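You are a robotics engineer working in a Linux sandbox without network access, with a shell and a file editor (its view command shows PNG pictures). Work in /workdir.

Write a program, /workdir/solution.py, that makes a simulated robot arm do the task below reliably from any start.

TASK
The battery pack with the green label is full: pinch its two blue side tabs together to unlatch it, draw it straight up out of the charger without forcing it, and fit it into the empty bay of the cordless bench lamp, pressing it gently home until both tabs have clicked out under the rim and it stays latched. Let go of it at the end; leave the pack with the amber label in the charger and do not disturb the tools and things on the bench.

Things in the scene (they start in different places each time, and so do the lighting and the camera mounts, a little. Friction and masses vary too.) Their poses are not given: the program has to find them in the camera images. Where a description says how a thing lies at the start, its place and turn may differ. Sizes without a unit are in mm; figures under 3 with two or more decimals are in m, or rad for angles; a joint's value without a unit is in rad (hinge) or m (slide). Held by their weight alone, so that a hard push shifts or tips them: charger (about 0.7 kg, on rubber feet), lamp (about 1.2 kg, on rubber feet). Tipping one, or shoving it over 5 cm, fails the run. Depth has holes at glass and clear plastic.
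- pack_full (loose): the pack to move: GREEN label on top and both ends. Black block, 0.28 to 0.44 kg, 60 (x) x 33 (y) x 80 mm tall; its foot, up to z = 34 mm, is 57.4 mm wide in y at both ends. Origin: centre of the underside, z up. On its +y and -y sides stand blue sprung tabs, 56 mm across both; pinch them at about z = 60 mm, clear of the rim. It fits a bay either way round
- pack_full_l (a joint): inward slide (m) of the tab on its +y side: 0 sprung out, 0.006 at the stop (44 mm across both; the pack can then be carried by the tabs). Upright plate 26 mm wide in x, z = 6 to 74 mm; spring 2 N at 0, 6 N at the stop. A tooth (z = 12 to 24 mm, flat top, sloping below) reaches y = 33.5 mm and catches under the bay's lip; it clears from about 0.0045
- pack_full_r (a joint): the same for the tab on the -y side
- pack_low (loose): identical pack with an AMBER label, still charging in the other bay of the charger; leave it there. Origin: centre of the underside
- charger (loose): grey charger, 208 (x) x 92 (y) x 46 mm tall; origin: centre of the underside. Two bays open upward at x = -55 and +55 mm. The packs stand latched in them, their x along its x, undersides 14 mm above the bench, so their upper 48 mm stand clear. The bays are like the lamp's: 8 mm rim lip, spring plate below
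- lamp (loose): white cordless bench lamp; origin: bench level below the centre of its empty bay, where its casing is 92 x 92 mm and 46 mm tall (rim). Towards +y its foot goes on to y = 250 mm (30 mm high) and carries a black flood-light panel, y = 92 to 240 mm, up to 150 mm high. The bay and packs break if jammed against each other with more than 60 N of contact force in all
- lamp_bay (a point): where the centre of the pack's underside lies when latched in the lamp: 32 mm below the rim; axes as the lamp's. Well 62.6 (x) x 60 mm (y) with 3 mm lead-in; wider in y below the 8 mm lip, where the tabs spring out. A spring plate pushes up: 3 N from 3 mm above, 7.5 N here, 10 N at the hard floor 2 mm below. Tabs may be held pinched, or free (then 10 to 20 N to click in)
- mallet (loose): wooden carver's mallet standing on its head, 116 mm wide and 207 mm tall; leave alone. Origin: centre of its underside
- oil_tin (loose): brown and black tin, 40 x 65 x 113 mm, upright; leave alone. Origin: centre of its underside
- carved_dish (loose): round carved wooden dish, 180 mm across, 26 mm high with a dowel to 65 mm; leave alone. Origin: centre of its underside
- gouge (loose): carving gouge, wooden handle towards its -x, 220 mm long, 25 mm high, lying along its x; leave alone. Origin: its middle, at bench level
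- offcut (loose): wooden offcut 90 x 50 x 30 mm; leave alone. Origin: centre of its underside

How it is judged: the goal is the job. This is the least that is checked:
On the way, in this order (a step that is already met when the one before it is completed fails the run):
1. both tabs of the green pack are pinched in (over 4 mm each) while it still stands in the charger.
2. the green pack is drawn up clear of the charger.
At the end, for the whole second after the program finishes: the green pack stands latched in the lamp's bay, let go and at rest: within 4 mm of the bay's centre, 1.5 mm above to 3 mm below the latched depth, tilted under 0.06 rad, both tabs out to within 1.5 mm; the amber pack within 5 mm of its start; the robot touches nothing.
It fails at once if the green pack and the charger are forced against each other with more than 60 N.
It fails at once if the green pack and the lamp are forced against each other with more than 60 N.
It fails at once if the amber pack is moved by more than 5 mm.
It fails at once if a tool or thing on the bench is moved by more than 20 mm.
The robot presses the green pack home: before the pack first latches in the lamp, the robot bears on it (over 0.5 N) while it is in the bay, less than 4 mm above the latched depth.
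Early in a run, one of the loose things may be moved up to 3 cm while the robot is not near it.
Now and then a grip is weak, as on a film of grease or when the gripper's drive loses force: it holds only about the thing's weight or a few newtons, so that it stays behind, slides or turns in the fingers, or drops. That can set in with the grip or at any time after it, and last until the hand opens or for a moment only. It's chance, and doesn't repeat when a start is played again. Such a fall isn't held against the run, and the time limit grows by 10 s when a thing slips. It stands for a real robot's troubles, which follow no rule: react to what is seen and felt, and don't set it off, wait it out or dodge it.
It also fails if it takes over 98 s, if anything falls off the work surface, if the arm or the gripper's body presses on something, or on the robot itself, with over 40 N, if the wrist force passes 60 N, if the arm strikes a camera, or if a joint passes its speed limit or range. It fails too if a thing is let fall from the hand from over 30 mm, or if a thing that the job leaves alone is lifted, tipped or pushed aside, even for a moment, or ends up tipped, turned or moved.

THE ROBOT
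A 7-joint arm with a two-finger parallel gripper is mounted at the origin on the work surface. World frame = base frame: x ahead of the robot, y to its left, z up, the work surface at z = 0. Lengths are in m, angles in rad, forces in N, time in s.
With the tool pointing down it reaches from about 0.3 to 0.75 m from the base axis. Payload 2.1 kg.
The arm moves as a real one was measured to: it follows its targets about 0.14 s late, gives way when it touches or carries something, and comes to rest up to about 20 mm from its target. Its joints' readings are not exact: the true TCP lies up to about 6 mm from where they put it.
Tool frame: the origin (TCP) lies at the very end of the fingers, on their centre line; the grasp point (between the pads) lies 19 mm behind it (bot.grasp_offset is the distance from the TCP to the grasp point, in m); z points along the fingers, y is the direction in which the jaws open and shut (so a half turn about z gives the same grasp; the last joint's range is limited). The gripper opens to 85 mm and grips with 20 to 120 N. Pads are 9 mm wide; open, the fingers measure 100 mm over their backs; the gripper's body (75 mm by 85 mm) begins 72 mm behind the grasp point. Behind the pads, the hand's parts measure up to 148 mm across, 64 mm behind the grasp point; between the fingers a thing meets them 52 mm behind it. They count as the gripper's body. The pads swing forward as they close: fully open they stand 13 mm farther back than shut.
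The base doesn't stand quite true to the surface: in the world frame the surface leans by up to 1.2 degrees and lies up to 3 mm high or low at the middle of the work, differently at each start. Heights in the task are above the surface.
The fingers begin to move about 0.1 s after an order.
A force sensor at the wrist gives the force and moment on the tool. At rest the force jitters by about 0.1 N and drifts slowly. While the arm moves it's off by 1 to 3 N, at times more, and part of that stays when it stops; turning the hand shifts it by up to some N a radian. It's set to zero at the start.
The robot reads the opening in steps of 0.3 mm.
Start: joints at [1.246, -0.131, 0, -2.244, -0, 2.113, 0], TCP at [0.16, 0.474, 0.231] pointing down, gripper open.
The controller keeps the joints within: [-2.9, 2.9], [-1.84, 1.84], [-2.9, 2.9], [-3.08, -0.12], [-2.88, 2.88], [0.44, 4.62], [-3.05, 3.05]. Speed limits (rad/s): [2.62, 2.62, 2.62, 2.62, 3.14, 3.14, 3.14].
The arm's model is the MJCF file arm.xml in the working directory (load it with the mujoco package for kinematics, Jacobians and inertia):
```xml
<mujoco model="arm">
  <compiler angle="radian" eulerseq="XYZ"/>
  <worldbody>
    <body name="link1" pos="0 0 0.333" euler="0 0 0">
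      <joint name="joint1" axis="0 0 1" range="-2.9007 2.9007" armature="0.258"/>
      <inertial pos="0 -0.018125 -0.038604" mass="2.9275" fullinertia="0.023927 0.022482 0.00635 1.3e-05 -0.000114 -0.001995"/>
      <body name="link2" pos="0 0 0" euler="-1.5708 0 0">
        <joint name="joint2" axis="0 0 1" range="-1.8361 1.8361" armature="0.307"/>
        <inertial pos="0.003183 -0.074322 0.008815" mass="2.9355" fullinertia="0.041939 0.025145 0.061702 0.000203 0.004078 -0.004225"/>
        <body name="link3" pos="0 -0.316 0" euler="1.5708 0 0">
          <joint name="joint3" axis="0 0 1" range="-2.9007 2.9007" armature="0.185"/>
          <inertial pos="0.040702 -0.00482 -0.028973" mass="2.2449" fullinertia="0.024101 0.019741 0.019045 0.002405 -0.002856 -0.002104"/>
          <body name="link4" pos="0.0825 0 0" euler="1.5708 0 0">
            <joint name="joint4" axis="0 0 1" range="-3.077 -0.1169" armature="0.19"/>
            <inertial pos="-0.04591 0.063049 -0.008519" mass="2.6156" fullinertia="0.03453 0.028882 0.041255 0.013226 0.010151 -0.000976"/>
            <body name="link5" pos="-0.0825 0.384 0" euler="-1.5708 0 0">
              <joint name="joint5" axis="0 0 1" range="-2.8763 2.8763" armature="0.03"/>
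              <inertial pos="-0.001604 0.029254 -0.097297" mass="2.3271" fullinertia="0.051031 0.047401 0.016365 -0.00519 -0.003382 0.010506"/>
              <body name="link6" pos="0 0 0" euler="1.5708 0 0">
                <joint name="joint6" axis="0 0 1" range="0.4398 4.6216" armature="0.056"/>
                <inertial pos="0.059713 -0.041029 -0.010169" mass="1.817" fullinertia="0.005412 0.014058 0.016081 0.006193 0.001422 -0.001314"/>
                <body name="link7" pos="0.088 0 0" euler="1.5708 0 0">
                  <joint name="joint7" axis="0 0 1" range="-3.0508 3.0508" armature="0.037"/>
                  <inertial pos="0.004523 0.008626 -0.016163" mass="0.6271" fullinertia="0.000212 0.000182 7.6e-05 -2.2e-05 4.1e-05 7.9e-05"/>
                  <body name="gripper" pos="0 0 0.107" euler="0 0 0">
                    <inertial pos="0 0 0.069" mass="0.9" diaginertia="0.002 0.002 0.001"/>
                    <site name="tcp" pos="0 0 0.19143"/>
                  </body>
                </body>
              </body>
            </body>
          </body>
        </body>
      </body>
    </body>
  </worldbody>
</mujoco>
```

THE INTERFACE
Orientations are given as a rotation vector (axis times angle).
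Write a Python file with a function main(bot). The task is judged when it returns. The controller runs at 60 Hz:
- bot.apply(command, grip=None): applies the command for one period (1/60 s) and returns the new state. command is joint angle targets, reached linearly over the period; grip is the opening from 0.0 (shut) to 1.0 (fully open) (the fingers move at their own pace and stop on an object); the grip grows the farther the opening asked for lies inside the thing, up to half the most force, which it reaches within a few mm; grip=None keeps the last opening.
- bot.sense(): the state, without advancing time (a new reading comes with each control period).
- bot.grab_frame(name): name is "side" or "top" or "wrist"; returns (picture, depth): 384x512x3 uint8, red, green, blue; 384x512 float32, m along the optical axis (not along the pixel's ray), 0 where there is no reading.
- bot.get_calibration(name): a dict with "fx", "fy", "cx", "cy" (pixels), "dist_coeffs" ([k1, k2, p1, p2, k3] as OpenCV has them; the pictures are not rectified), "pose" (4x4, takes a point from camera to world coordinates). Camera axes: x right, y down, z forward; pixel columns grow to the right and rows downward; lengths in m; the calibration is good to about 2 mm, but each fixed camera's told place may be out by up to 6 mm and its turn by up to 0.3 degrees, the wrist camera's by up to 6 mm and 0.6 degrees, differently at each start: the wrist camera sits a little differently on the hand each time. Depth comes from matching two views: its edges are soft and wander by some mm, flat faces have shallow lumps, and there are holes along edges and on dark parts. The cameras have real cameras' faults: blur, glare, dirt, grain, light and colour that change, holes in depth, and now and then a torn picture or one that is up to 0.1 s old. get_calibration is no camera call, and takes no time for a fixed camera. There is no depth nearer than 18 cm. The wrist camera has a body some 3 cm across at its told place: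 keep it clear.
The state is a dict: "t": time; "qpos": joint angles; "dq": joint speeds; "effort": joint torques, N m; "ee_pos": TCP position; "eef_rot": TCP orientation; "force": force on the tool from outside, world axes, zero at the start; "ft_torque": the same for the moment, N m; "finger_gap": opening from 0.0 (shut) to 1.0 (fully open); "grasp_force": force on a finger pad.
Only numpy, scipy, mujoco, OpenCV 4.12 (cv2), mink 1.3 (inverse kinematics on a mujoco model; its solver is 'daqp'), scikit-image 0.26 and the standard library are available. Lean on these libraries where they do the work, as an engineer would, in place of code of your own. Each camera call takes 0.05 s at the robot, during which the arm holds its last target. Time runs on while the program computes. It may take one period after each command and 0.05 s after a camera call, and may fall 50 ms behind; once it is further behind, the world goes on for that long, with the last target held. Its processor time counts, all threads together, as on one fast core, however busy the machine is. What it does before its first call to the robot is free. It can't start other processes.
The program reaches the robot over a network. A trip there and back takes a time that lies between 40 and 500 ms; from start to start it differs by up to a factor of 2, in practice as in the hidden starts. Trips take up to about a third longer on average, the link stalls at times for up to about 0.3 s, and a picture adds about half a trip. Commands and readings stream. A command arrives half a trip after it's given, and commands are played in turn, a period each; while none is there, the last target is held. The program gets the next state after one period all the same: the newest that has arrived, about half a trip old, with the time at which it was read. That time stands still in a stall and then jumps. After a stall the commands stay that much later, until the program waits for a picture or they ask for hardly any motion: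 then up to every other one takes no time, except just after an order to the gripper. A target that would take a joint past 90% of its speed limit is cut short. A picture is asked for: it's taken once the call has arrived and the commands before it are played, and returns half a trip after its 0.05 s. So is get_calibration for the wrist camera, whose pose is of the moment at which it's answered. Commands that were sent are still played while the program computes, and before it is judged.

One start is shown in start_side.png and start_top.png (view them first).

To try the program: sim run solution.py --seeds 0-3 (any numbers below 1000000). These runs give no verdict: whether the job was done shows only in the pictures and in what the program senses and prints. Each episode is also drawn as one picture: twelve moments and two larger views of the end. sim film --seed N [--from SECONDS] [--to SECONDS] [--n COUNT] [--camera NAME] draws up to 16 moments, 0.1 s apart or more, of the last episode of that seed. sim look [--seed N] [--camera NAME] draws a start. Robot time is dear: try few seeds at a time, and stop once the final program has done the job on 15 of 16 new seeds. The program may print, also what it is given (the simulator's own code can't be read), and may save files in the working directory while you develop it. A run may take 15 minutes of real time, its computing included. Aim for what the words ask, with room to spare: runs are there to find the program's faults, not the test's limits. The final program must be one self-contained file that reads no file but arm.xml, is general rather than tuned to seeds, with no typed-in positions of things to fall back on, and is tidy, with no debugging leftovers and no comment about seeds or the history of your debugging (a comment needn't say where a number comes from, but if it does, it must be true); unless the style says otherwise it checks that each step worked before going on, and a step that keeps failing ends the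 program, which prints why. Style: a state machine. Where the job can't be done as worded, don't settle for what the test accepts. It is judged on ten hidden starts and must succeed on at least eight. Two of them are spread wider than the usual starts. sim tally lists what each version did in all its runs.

View /workdir/start_side.png

View /workdir/start_top.png

```bash
cd /workdir; ls -la; sim --help; sim run --help; sim look --help; sim film --help; nproc; python -V
```

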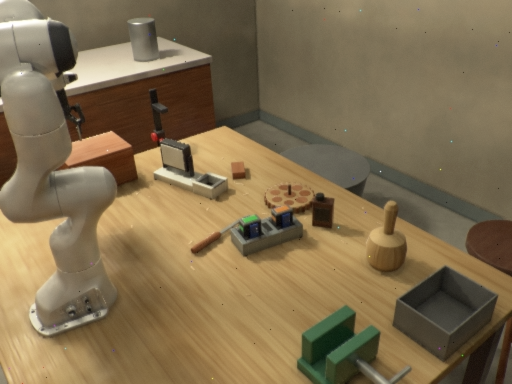

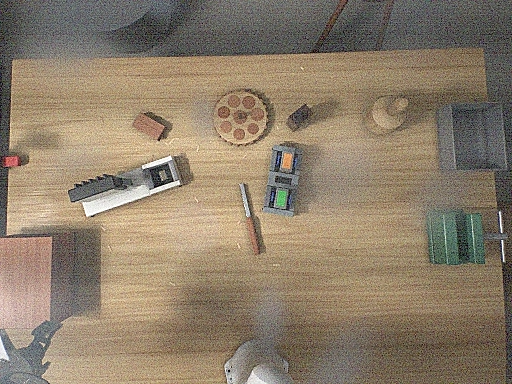

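```text
total 756
drwxr-xr-x  3 agent agent   4096 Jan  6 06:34 .
drwxr-xr-x 23 root  root    4096 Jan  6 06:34 ..
-rw-r--r--  1 agent agent   2515 Jan  1  1970 arm.xml
drwxr-xr-x  2 agent agent   4096 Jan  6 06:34 pics
-rw-r--r--  1 agent agent 259620 Jan  1  1970 start_side.png
-rw-r--r--  1 agent agent 495338 Jan  1  1970 start_top.png
usage: sim [-h] {run,look,film,tally} ...

positional arguments:
  {run,look,film,tally}

options:
  -h, --help            show this help message and exit
usage: sim run [-h] [--seeds SEEDS] [--film] program

positional arguments:
  program

options:
  -h, --help     show this help message and exit
  --seeds SEEDS
  --film
usage: sim look [-h] [--seed SEED] [--camera CAMERA]

options:
  -h, --help       show this help message and exit
  --seed SEED
  --camera CAMERA
usage: sim film [-h] [--seed SEED] [--from START] [--to STOP] [--n N]
                [--camera CAMERA]

options:
  -h, --help       show this help message and exit
  --seed SEED
  --from START
  --to STOP
  --n N
  --camera CAMERA
4
Python 3.13.15
```

```bash
cd /workdir; for s in 1 2 3; do sim look --seed $s; done; sim look --seed 1 --camera wrist; ls pics; sim tally
```

```text
picture: /workdir/pics/look_1.png
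picture: /workdir/pics/look_2.png
picture: /workdir/pics/look_3.png
picture: /workdir/pics/look_4.png
look_1.png
look_2.png
look_3.png
look_4.png
no runs yet
```

View /workdir/pics/look_1.png

View /workdir/pics/look_2.png

View /workdir/pics/look_3.png

View /workdir/pics/look_4.png

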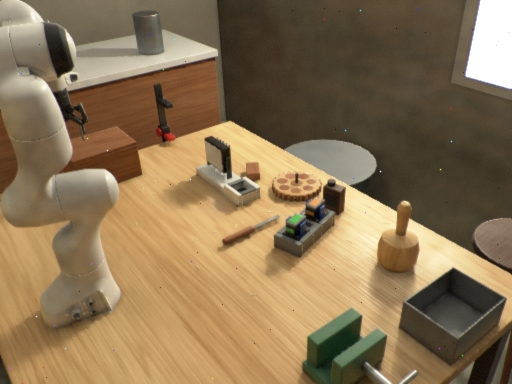

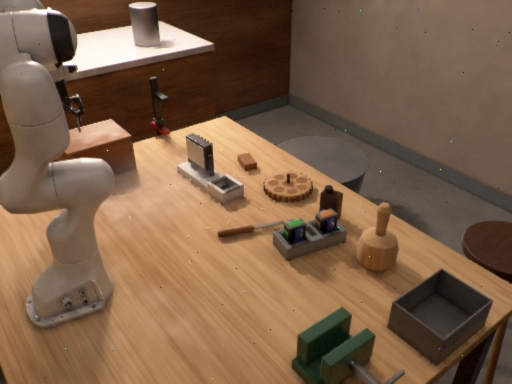

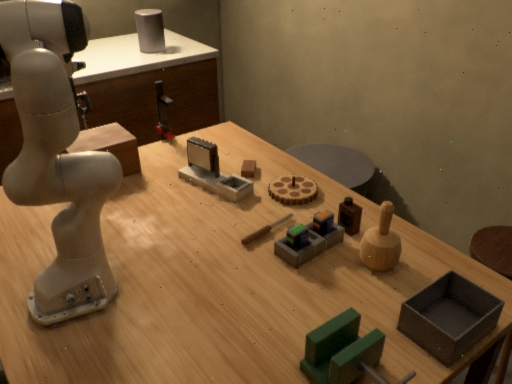

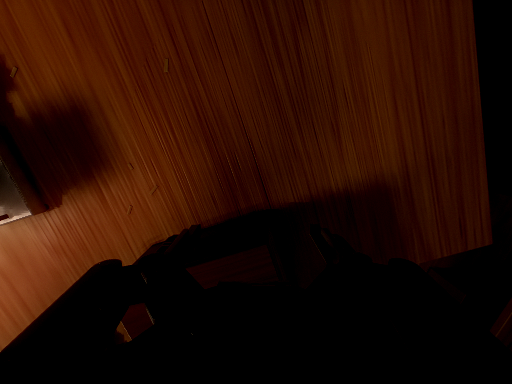

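```bash
cd /workdir; mkdir -p dev data; cat > dev/probe0.py <<'E'
import numpy as np, pickle, time
def main(bot):
    s=bot.sense(); print(s, bot.grasp_offset)
    out={}
    for n in ("top","side","wrist"):
        t=bot.sense()['t']
        fr=[bot.grab_frame(n) for _ in range(3)]
        c=bot.get_calibration(n)
        print(n,bot.sense()['t']-t,c)
        out[n]=(fr,c)
    out['s']=bot.sense()
    import glob
    pickle.dump(out,open('/workdir/data/p0_%d.pkl'%len(glob.glob('/workdir/data/p0_*')),'wb'))
E
sim run dev/probe0.py --seeds 0-2; ls data
```

```text
seed 0: ran (6.4 s)
  peaks (forces smoothed over 0.04 s; joint_speed as a share of its limit): {'wrist_N': 0.04, 'joint_speed': 0.0}
  printed:
    {'t': 0.0, 'qpos': array([ 1.24599864e+00, -1.31412204e-01,  2.29776296e-06, -2.24473306e+00,
           -1.87028147e-08,  2.11247912e+00,  2.41487712e-06]), 'dq': array([-0.00130948, -0.00095974, -0.00145305, -0.00060599,  0.00041004,
            0.0019263 ,  0.00022286]), 'effort': array([ -0.11462978, -26.69597785,  -0.26278888,  23.24885211,
             0.67409146,   2.42935214,  -0.06054535]), 'ee_pos': array([0.15942537, 0.47346565, 0.23098035]), 'eef_rot': array([ 2.55098909e+00,  1.83274948e+00, -1.07333687e-03]), 'force': array([0., 0., 0.]), 'ft_torque': array([-0.00178847, -0.00115685, -0.00269015]), 'grasp_force': 0.0, 'finger_gap': 1.001030444964871} 0.0187
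    top 1.4083 {'fx': 393.92, 'fy': 393.92, 'cx': 254.78000000000003, 'cy': 160.3, 'dist_coeffs': array([ 0.16, -0.22,  0.  ,  0.  ,  0.  ]), 'pose': array([[-0.00734077, -0.9935924 ,  0.11278414,  0.47597841],
           [-0.99992962,  0.00834485,  0.00843318, -0.02070268],
           [-0.00932031, -0.1127143 , -0.99358373,  1.24842575],
           [ 0.        ,  0.        ,  0.        ,  1.        ]])}
    side 1.6583999999999999 {'fx': 482.77333333333337, 'fy': 482.77333333333337, 'cx': 269.9, 'cy': 203.55333333333334, 'dist_coeffs': array([-0.0103,  0.    ,  0.    ,  0.    ,  0.    ]), 'pose': array([[ 7.98875241e-01, -3.20969582e-01,  5.08701166e-01,
            -1.94094143e-01],
           [-6.01496734e-01, -4.26530753e-01,  6.75479974e-01,
            -1.08172678e+00],
           [ 1.68166054e-04, -8.45606317e-01, -5.33807014e-01,
             8.90249493e-01],
           [ 0.00000000e+00,  0.00000000e+00,  0.00000000e+00,
             1.00000000e+00]])}
    wrist 1.875 {'fx': 214.81066666666666, 'fy': 214.81066666666666, 'cx': 255.5, 'cy': 191.5, 'dist_coeffs': array([0., 0., 0., 0., 0.]), 'pose': array([[-9.47588430e-01,  3.10812422e-01,  7.39716556e-02,
             1.42350767e-01],
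           [ 3.19493594e-01,  9.21765312e-01,  2.19710157e-01,
             4.10771660e-01],
           [ 1.04139976e-04,  2.31828273e-01, -9.72756722e-01,
             4.02835098e-01],
           [ 0.00000000e+00,  0.00000000e+00,  0.00000000e+00,
             1.00000000e+00]])}
seed 1: ran (6.45 s)
  peaks (forces smoothed over 0.04 s; joint_speed as a share of its limit): {'wrist_N': 0.03, 'joint_speed': 0.0}
  printed:
    {'t': 0.0, 'qpos': array([ 1.24600018e+00, -1.31413772e-01,  2.63161435e-07, -2.24473924e+00,
            3.69745390e-07,  2.11247595e+00, -4.38518019e-07]), 'dq': array([-0.00116069,  0.00026559,  0.00150491,  0.0011916 ,  0.00086947,
            0.00104628,  0.00010966]), 'effort': array([ -0.429874  , -26.2266284 ,  -0.61519533,  23.39137476,
             0.6855932 ,   2.46912511,  -0.06129449]), 'ee_pos': array([0.1594244 , 0.47346237, 0.23097801]), 'eef_rot': array([ 2.55098381e+00,  1.83274988e+00, -1.08381626e-03]), 'force': array([0., 0., 0.]), 'ft_torque': array([ 0.00265466, -0.00607375,  0.00179698]), 'grasp_force': 0.0, 'finger_gap': 1.001030444964871} 0.0187
    top 1.4667 {'fx': 393.92, 'fy': 393.92, 'cx': 254.78000000000003, 'cy': 160.3, 'dist_coeffs': array([ 0.16, -0.22,  0.  ,  0.  ,  0.  ]), 'pose': array([[-2.00971515e-02, -9.94232351e-01,  1.05347695e-01,
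             4.79048926e-01],
           [-9.99796099e-01,  2.01924118e-02, -1.62362647e-04,
             5.15835310e-03],
           [-1.96579784e-03, -1.05329477e-01, -9.94435436e-01,
             1.26906072e+00],
           [ 0.00000000e+00,  0.00000000e+00,  0.00000000e+00,
             1.00000000e+00]])}
    side 1.6 {'fx': 482.77333333333337, 'fy': 482.77333333333337, 'cx': 269.9, 'cy': 203.55333333333334, 'dist_coeffs': array([-0.0103,  0.    ,  0.    ,  0.    ,  0.    ]), 'pose': array([[ 0.78575816, -0.3681207 ,  0.49706264, -0.17958048],
           [-0.61753148, -0.42115485,  0.6642917 , -1.05641431],
           [-0.03519919, -0.82892445, -0.55825198,  0.92786193],
           [ 0.        ,  0.        ,  0.        ,  1.        ]])}
    wrist 1.9249999999999998 {'fx': 214.81066666666666, 'fy': 214.81066666666666, 'cx': 255.5, 'cy': 191.5, 'dist_coeffs': array([0., 0., 0., 0., 0.]), 'pose': array([[-9.47588389e-01,  3.10813204e-01,  7.39688983e-02,
             1.42347978e-01],
           [ 3.19493716e-01,  9.21767262e-01,  2.19701799e-01,
             4.10770473e-01],
           [ 1.04111107e-04,  2.31819472e-01, -9.72758820e-01,
             4.02836482e-01],
           [ 0.00000000e+00,  0.00000000e+00,  0.00000000e+00,
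             1.00000000e+00]])}
seed 2: ran (6.89 s)
  peaks (forces smoothed over 0.04 s; joint_speed as a share of its limit): {'wrist_N': 0.03, 'joint_speed': 0.0}
  printed:
    {'t': 0.0, 'qpos': array([ 1.24600239e+00, -1.31409656e-01,  1.17889680e-06, -2.24473092e+00,
           -1.19358139e-06,  2.11248365e+00,  4.00747310e-07]), 'dq': array([ 0.00091726,  0.00037937,  0.00053971, -0.0013485 ,  0.00019699,
            0.00126504,  0.00027849]), 'effort': array([ -0.03791854, -26.79823301,  -0.18820211,  23.21804875,
             0.67733917,   2.42207619,  -0.07362808]), 'ee_pos': array([0.15942498, 0.47346789, 0.23098045]), 'eef_rot': array([ 2.55098566e+00,  1.83275717e+00, -1.06729680e-03]), 'force': array([0., 0., 0.]), 'ft_torque': array([ 0.00066857,  0.00348796, -0.00189967]), 'grasp_force': 0.0, 'finger_gap': 1.001030444964871} 0.0187
    top 1.55 {'fx': 393.92, 'fy': 393.92, 'cx': 254.78000000000003, 'cy': 160.3, 'dist_coeffs': array([ 0.16, -0.22,  0.  ,  0.  ,  0.  ]), 'pose': array([[ 0.01447789, -0.99251032,  0.12129985,  0.46499581],
           [-0.99983144, -0.01573993, -0.00945259,  0.00307611],
           [ 0.01129104, -0.12114255, -0.9925709 ,  1.27130742],
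           [ 0.        ,  0.        ,  0.        ,  1.        ]])}
    side 1.7167000000000001 {'fx': 482.77333333333337, 'fy': 482.77333333333337, 'cx': 269.9, 'cy': 203.55333333333334, 'dist_coeffs': array([-0.0103,  0.    ,  0.    ,  0.    ,  0.    ]), 'pose': array([[ 0.78846671, -0.33289833,  0.51720301, -0.20181657],
           [-0.61506332, -0.43242837,  0.65931996, -1.06634333],
           [ 0.00416674, -0.83796444, -0.54570893,  0.91730756],
           [ 0.        ,  0.        ,  0.        ,  1.        ]])}
    wrist 2.125 {'fx': 214.81066666666666, 'fy': 214.81066666666666, 'cx': 255.5, 'cy': 191.5, 'dist_coeffs': array([0., 0., 0., 0., 0.]), 'pose': array([[-9.47588460e-01,  3.10812255e-01,  7.39719708e-02,
             1.42345278e-01],
           [ 3.19493505e-01,  9.21765221e-01,  2.19710669e-01,
             4.10776406e-01],
           [ 1.03978612e-04,  2.31828859e-01, -9.72756583e-01,
             4.02841029e-01],
           [ 0.00000000e+00,  0.00000000e+00,  0.00000000e+00,
             1.00000000e+00]])}
3 run
p0_0.pkl
p0_1.pkl
p0_2.pkl
```

```bash
cd /workdir; cat > dev/v0.py <<'E'
import numpy as np, pickle, cv2, mujoco
from scipy.spatial.transform import Rotation as R
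np.set_printoptions(precision=4,suppress=True)
rows=[]
for i in range(3):
    d=pickle.load(open(f'data/p0_{i}.pkl','rb'))
    row=[]
    for n in ('top','wrist'):
        fr,c=d[n]
        im,dep=fr[2]
        K=np.array([[c['fx'],0,c['cx']],[0,c['fy'],c['cy']],[0,0,1]])
        u,v=np.meshgrid(np.arange(512.),np.arange(384.))
        xy=cv2.undistortPoints(np.stack([u,v],-1).reshape(-1,1,2),K,c['dist_coeffs']).reshape(384,512,2)
        P=np.dstack([xy*dep[...,None],dep])@c['pose'][:3,:3].T+c['pose'][:3,3]
        h=cv2.applyColorMap(np.clip((P[...,2]+.02)/.14*255,0,255).astype(np.uint8),cv2.COLORMAP_TURBO);h[dep==0]=0
        row+=[im[...,::-1],h]
    rows.append(np.hstack(row))
    s=d['s'];T=np.eye(4);T[:3,:3]=R.from_rotvec(s['eef_rot']).as_matrix();T[:3,3]=s['ee_pos']
    print(np.linalg.inv(T)@d['wrist'][1]['pose'])
    m=mujoco.MjModel.from_xml_path('arm.xml');dd=mujoco.MjData(m);dd.qpos[:]=s['qpos'];mujoco.mj_kinematics(m,dd);print(dd.site_xpos[0]-s['ee_pos'],dd.site_xmat[0].reshape(3,3).T@T[:3,:3])
cv2.imwrite('pics/a.png',np.vstack(rows))
E
python dev/v0.py
```

View /workdir/pics/a.png

```text
[[ 0.0004  0.9726  0.2326 -0.065 ]
 [-1.      0.0004 -0.      0.0038]
 [-0.0001 -0.2326  0.9726 -0.1718]
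 [ 0.      0.      0.      1.    ]]
[-0.  0. -0.] [[ 1. -0.  0.]
 [ 0.  1.  0.]
 [-0. -0.  1.]]
[[ 0.0004  0.9726  0.2326 -0.065 ]
 [-1.      0.0004 -0.      0.0038]
 [-0.0001 -0.2326  0.9726 -0.1718]
 [ 0.      0.      0.      1.    ]]
[-0.  0. -0.] [[ 1. -0. -0.]
 [ 0.  1.  0.]
 [-0. -0.  1.]]
[[ 0.0004  0.9726  0.2326 -0.065 ]
 [-1.      0.0004 -0.      0.0038]
 [-0.0001 -0.2326  0.9726 -0.1718]
 [ 0.      0.      0.      1.    ]]
[-0.  0. -0.] [[ 1. -0.  0.]
 [ 0.  1.  0.]
 [-0. -0.  1.]]
```

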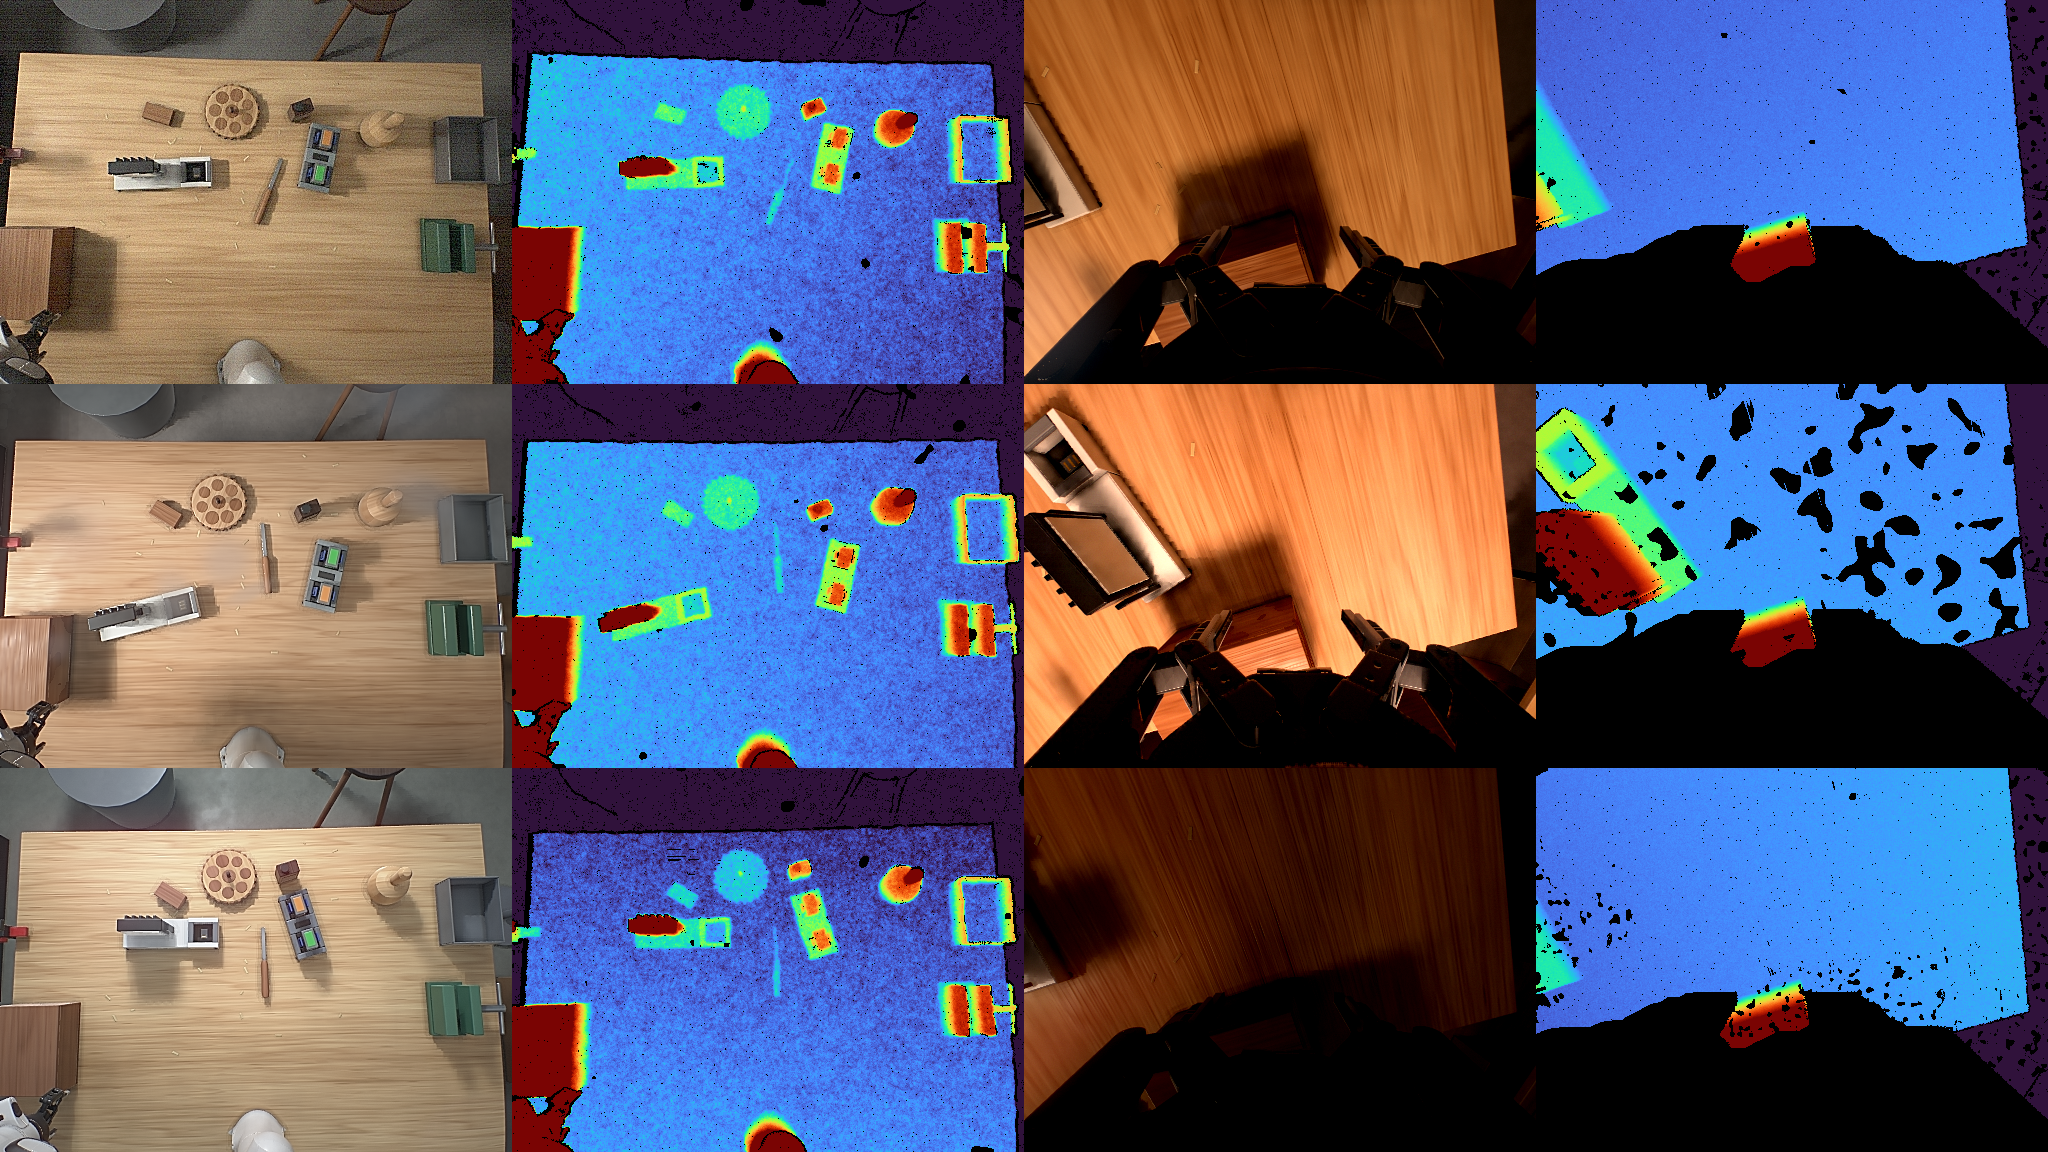

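```bash
cd /workdir; cat > dev/base.py <<'E'
import numpy as np, cv2, mujoco, mink
from scipy.spatial.transform import Rotation, Slerp
from scipy.optimize import least_squares
cv2.setNumThreads(1)
DT=1/60
def pose(p=(0,0,0),R=np.eye(3)):
    T=np.eye(4);T[:3,:3]=R;T[:3,3]=p;return T
def rz(a): return Rotation.from_rotvec([0,0,a]).as_matrix()
DOWN=np.diag([1.,-1,-1])
def cloud(dep,c,T=None):
    K=np.array([[c['fx'],0,c['cx']],[0,c['fy'],c['cy']],[0,0,1]])
    u,v=np.meshgrid(np.arange(512.),np.arange(384.))
    xy=cv2.undistortPoints(np.stack([u,v],-1).reshape(-1,1,2),K,c['dist_coeffs']).reshape(384,512,2)
    T=c['pose'] if T is None else T
    return np.dstack([xy*dep[...,None],dep])@T[:3,:3].T+T[:3,3]
def plane(P):
    P=P[(abs(P[:,2])<.03)][::7]
    A=np.c_[P[:,:2],np.ones(len(P))];k=np.ones(len(P),bool)
    for tol in (.015,.008,.005,.004):
        w=np.linalg.lstsq(A[k],P[k,2],rcond=None)[0];k=abs(A@w-P[:,2])<tol
    return w
CH=[(-.104,.104,-.046,.046,.046),(-.085,-.025,-.022,.022,.094),(.025,.085,-.022,.022,.094)]
LA=[(-.046,.046,-.046,.25,.03),(-.046,.046,-.046,.046,.046),(-.031,.031,-.03,.03,.015),(-.015,.015,.092,.24,.15)]
def coarse(dep,c):
    P=cloud(dep,c)[dep>0];P=P[(P[:,0]>.15)&(P[:,0]<.9)&(abs(P[:,1])<.62)]
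    w=plane(P);h=P[:,2]-P[:,:2]@w[:2]-w[2]
    res=.005;x0,y0=.05,-.75;H=np.full((190,300),-1,np.float32)
    i=((P[:,0]-x0)/res).astype(int);j=((P[:,1]-y0)/res).astype(int)
    np.maximum.at(H,(i,j),h.astype(np.float32))
    H=cv2.inpaint(np.clip(H*2000,0,200).astype(np.uint8),((H==-1)&(cv2.dilate(H,np.ones((5,5)))>-1)).astype(np.uint8),1,cv2.INPAINT_NS).astype(np.float32)/2000
    out=[]
    for boxes,cy in ((CH,0),(LA,.1)):
        best=(9e9,)
        n=35;g=np.arange(-n,n+1)*res;X,Y=np.meshgrid(g,g,indexing='ij')
        for a in np.radians(np.arange(0,360,5)):
            x=np.cos(a)*X+np.sin(a)*Y;y=-np.sin(a)*X+np.cos(a)*Y+cy
            t=np.zeros_like(x);m=np.zeros_like(x)
            for b in boxes:
                t[(x>b[0])&(x<b[1])&(y>b[2])&(y<b[3])]=min(b[4],.1)
                m[(x>b[0]-.015)&(x<b[1]+.015)&(y>b[2]-.015)&(y<b[3]+.015)]=1
            s=cv2.matchTemplate(H,t.astype(np.float32),cv2.TM_SQDIFF,mask=m.astype(np.float32))/m.sum()
            k=np.unravel_index(s.argmin(),s.shape)
            if s[k]<best[0]: best=(s[k],x0+(k[0]+n+.5)*res+np.sin(a)*cy,y0+(k[1]+n+.5)*res-np.cos(a)*cy,a)
        out.append((best[0]**.5,)+best[1:])
    return out,w
class Arm:
    def __init__(s,bot):
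        s.bot=bot;s.m=mujoco.MjModel.from_xml_path('arm.xml');s.cfg=mink.Configuration(s.m)
        s.task=mink.FrameTask('tcp','site',1,1,lm_damping=1e-6);s.post=mink.PostureTask(s.m,1e-3)
        s.lim=[mink.ConfigurationLimit(s.m)]
        s.st=bot.sense();s.cfg.update(s.st['qpos']);s.post.set_target(s.st['qpos']*[0,1,0,1,0,1,0]+[0,0,0,0,0,0,0])
        s.T=s.meas();s.log=[];s.bias=np.zeros(7);s.grip=1.
    def meas(s): return pose(s.st['ee_pos'],Rotation.from_rotvec(s.st['eef_rot']).as_matrix())
    def step(s,T=None,extra=0):
        if T is not None:
            s.T=T;s.task.set_target(mink.SE3.from_matrix(T))
            for _ in range(2): s.cfg.integrate_inplace(mink.solve_ik(s.cfg,[s.task],1,'daqp',1e-6,limits=s.lim),1)
        q=s.cfg.q+s.bias+extra
        s.st=s.bot.apply(q,s.grip);s.log.append(dict(s.st,cmd=q,ref=s.cfg.q.copy(),T=s.T,grip=s.grip))
    def move(s,T,dur):
        A=s.T;sl=Slerp([0,1],Rotation.from_matrix([A[:3,:3],T[:3,:3]]));n=int(dur*60)
        for k in range(1,n+1):
            u=k/n;u=u**3*(10-15*u+6*u*u)
            s.step(pose(A[:3,3]*(1-u)+u*T[:3,3],sl(u).as_matrix()))
    def wait(s,d):
        for _ in range(int(d*60)): s.step()
E
cat > dev/v1.py <<'E'
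import sys,time,pickle;sys.path.insert(0,'dev')
from base import *
for i in range(3):
    d=pickle.load(open(f'data/p0_{i}.pkl','rb'));fr,c=d['top'];t=time.process_time();print(coarse(fr[0][1],c),time.process_time()-t)
E
python dev/v1.py
cat > dev/p1.py <<'E'
def main(bot):
    import pickle,glob
    a=Arm(bot);out={'shots':[]}
    im,dep=bot.grab_frame('top');c=bot.get_calibration('top');out['top']=(im,dep,c)
    (ch,la),w=coarse(dep,c);out['coarse']=(ch,la,w);print(ch,la,w)
    def shot(tag):
        a.wait(.8);im,dep=bot.grab_frame('wrist');cc=bot.get_calibration('wrist');a.wait(.05);out['shots'].append((tag,im,dep,cc,a.st))
    wrap=lambda x:(x+np.pi/2)%np.pi-np.pi/2
    yl=wrap(la[3]);yc=wrap(ch[3])
    def at(o,y,dx,z,dy=0): return pose(np.array([o[1],o[2],z])+rz(y)@[dx,dy,0],rz(y)@DOWN)
    a.move(at(la,yl,.04,.23),2.5);shot('lamp')
    a.move(at(la,yl,.04,.12),1);shot('lamp')
    a.move(at(la,yl,.0,.13),1);shot('lamp')
    a.move(at(la,yl,.0,.2),1)
    a.move(at(ch,yc,.04,.2),2);shot('ch')
    a.move(at(ch,yc,.0,.13),1);shot('ch');shot('ch')
    a.move(at(ch,yc,.0,.2),1)
    a.move(at(ch,yc+1.4,.0,.2),1.5);shot('ch')
    a.move(at(ch,yc-1.4,.0,.2),2.5);shot('ch')
    a.move(at(ch,yc,.0,.16),1.5);a.wait(1)
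    out['n0']=len(a.log)
    for d in ([.015,0,0],[-.015,0,0],[0,.015,0],[0,-.015,0],[0,0,-.015],[0,0,.015]):
        T=a.T.copy();T[:3,3]+=d;a.move(T,1.5);a.wait(.8)
    for k in range(180):
        a.step(extra=.004*np.sin(k*2*np.pi/10+np.arange(7))*min(1,(180-k)/60))
    a.wait(1)
    a.grip=0.5;a.wait(1.2);shot('g');a.grip=0;a.wait(1.2);shot('g')
    out['log']=a.log
    pickle.dump(out,open('/workdir/data/p1_%d.pkl'%len(glob.glob('/workdir/data/p1_*')),'wb'))
E
cat dev/base.py dev/p1.py > dev/probe1.py
```

```text
([(np.float64(0.015037091531401611), np.float64(0.6275000000000001), np.float64(-0.21250000000000002), np.float64(2.9670597283903604)), (np.float64(0.02572804756942363), np.float64(0.5775), np.float64(0.17750000000000007), np.float64(0.0))], array([ 0.00575212,  0.014248  , -0.0007397 ])) 0.7265854649999999
([(np.float64(0.014452006859806668), np.float64(0.5175000000000001), np.float64(-0.22750000000000004), np.float64(2.8797932657906435)), (np.float64(0.024379804232891805), np.float64(0.429864817766693), np.float64(0.2140192246987792), np.float64(0.17453292519943295))], array([-0.00097598,  0.01230971,  0.00451336])) 0.7520368670000002
([(np.float64(0.015020024696040364), np.float64(0.6225), np.float64(-0.14249999999999996), np.float64(0.2617993877991494)), (np.float64(0.02504208660218275), np.float64(0.5987844257252342), np.float64(0.1678805301908255), np.float64(6.19591884457987))], array([-0.01883426,  0.00412528,  0.00535812])) 0.8363814490000001
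```

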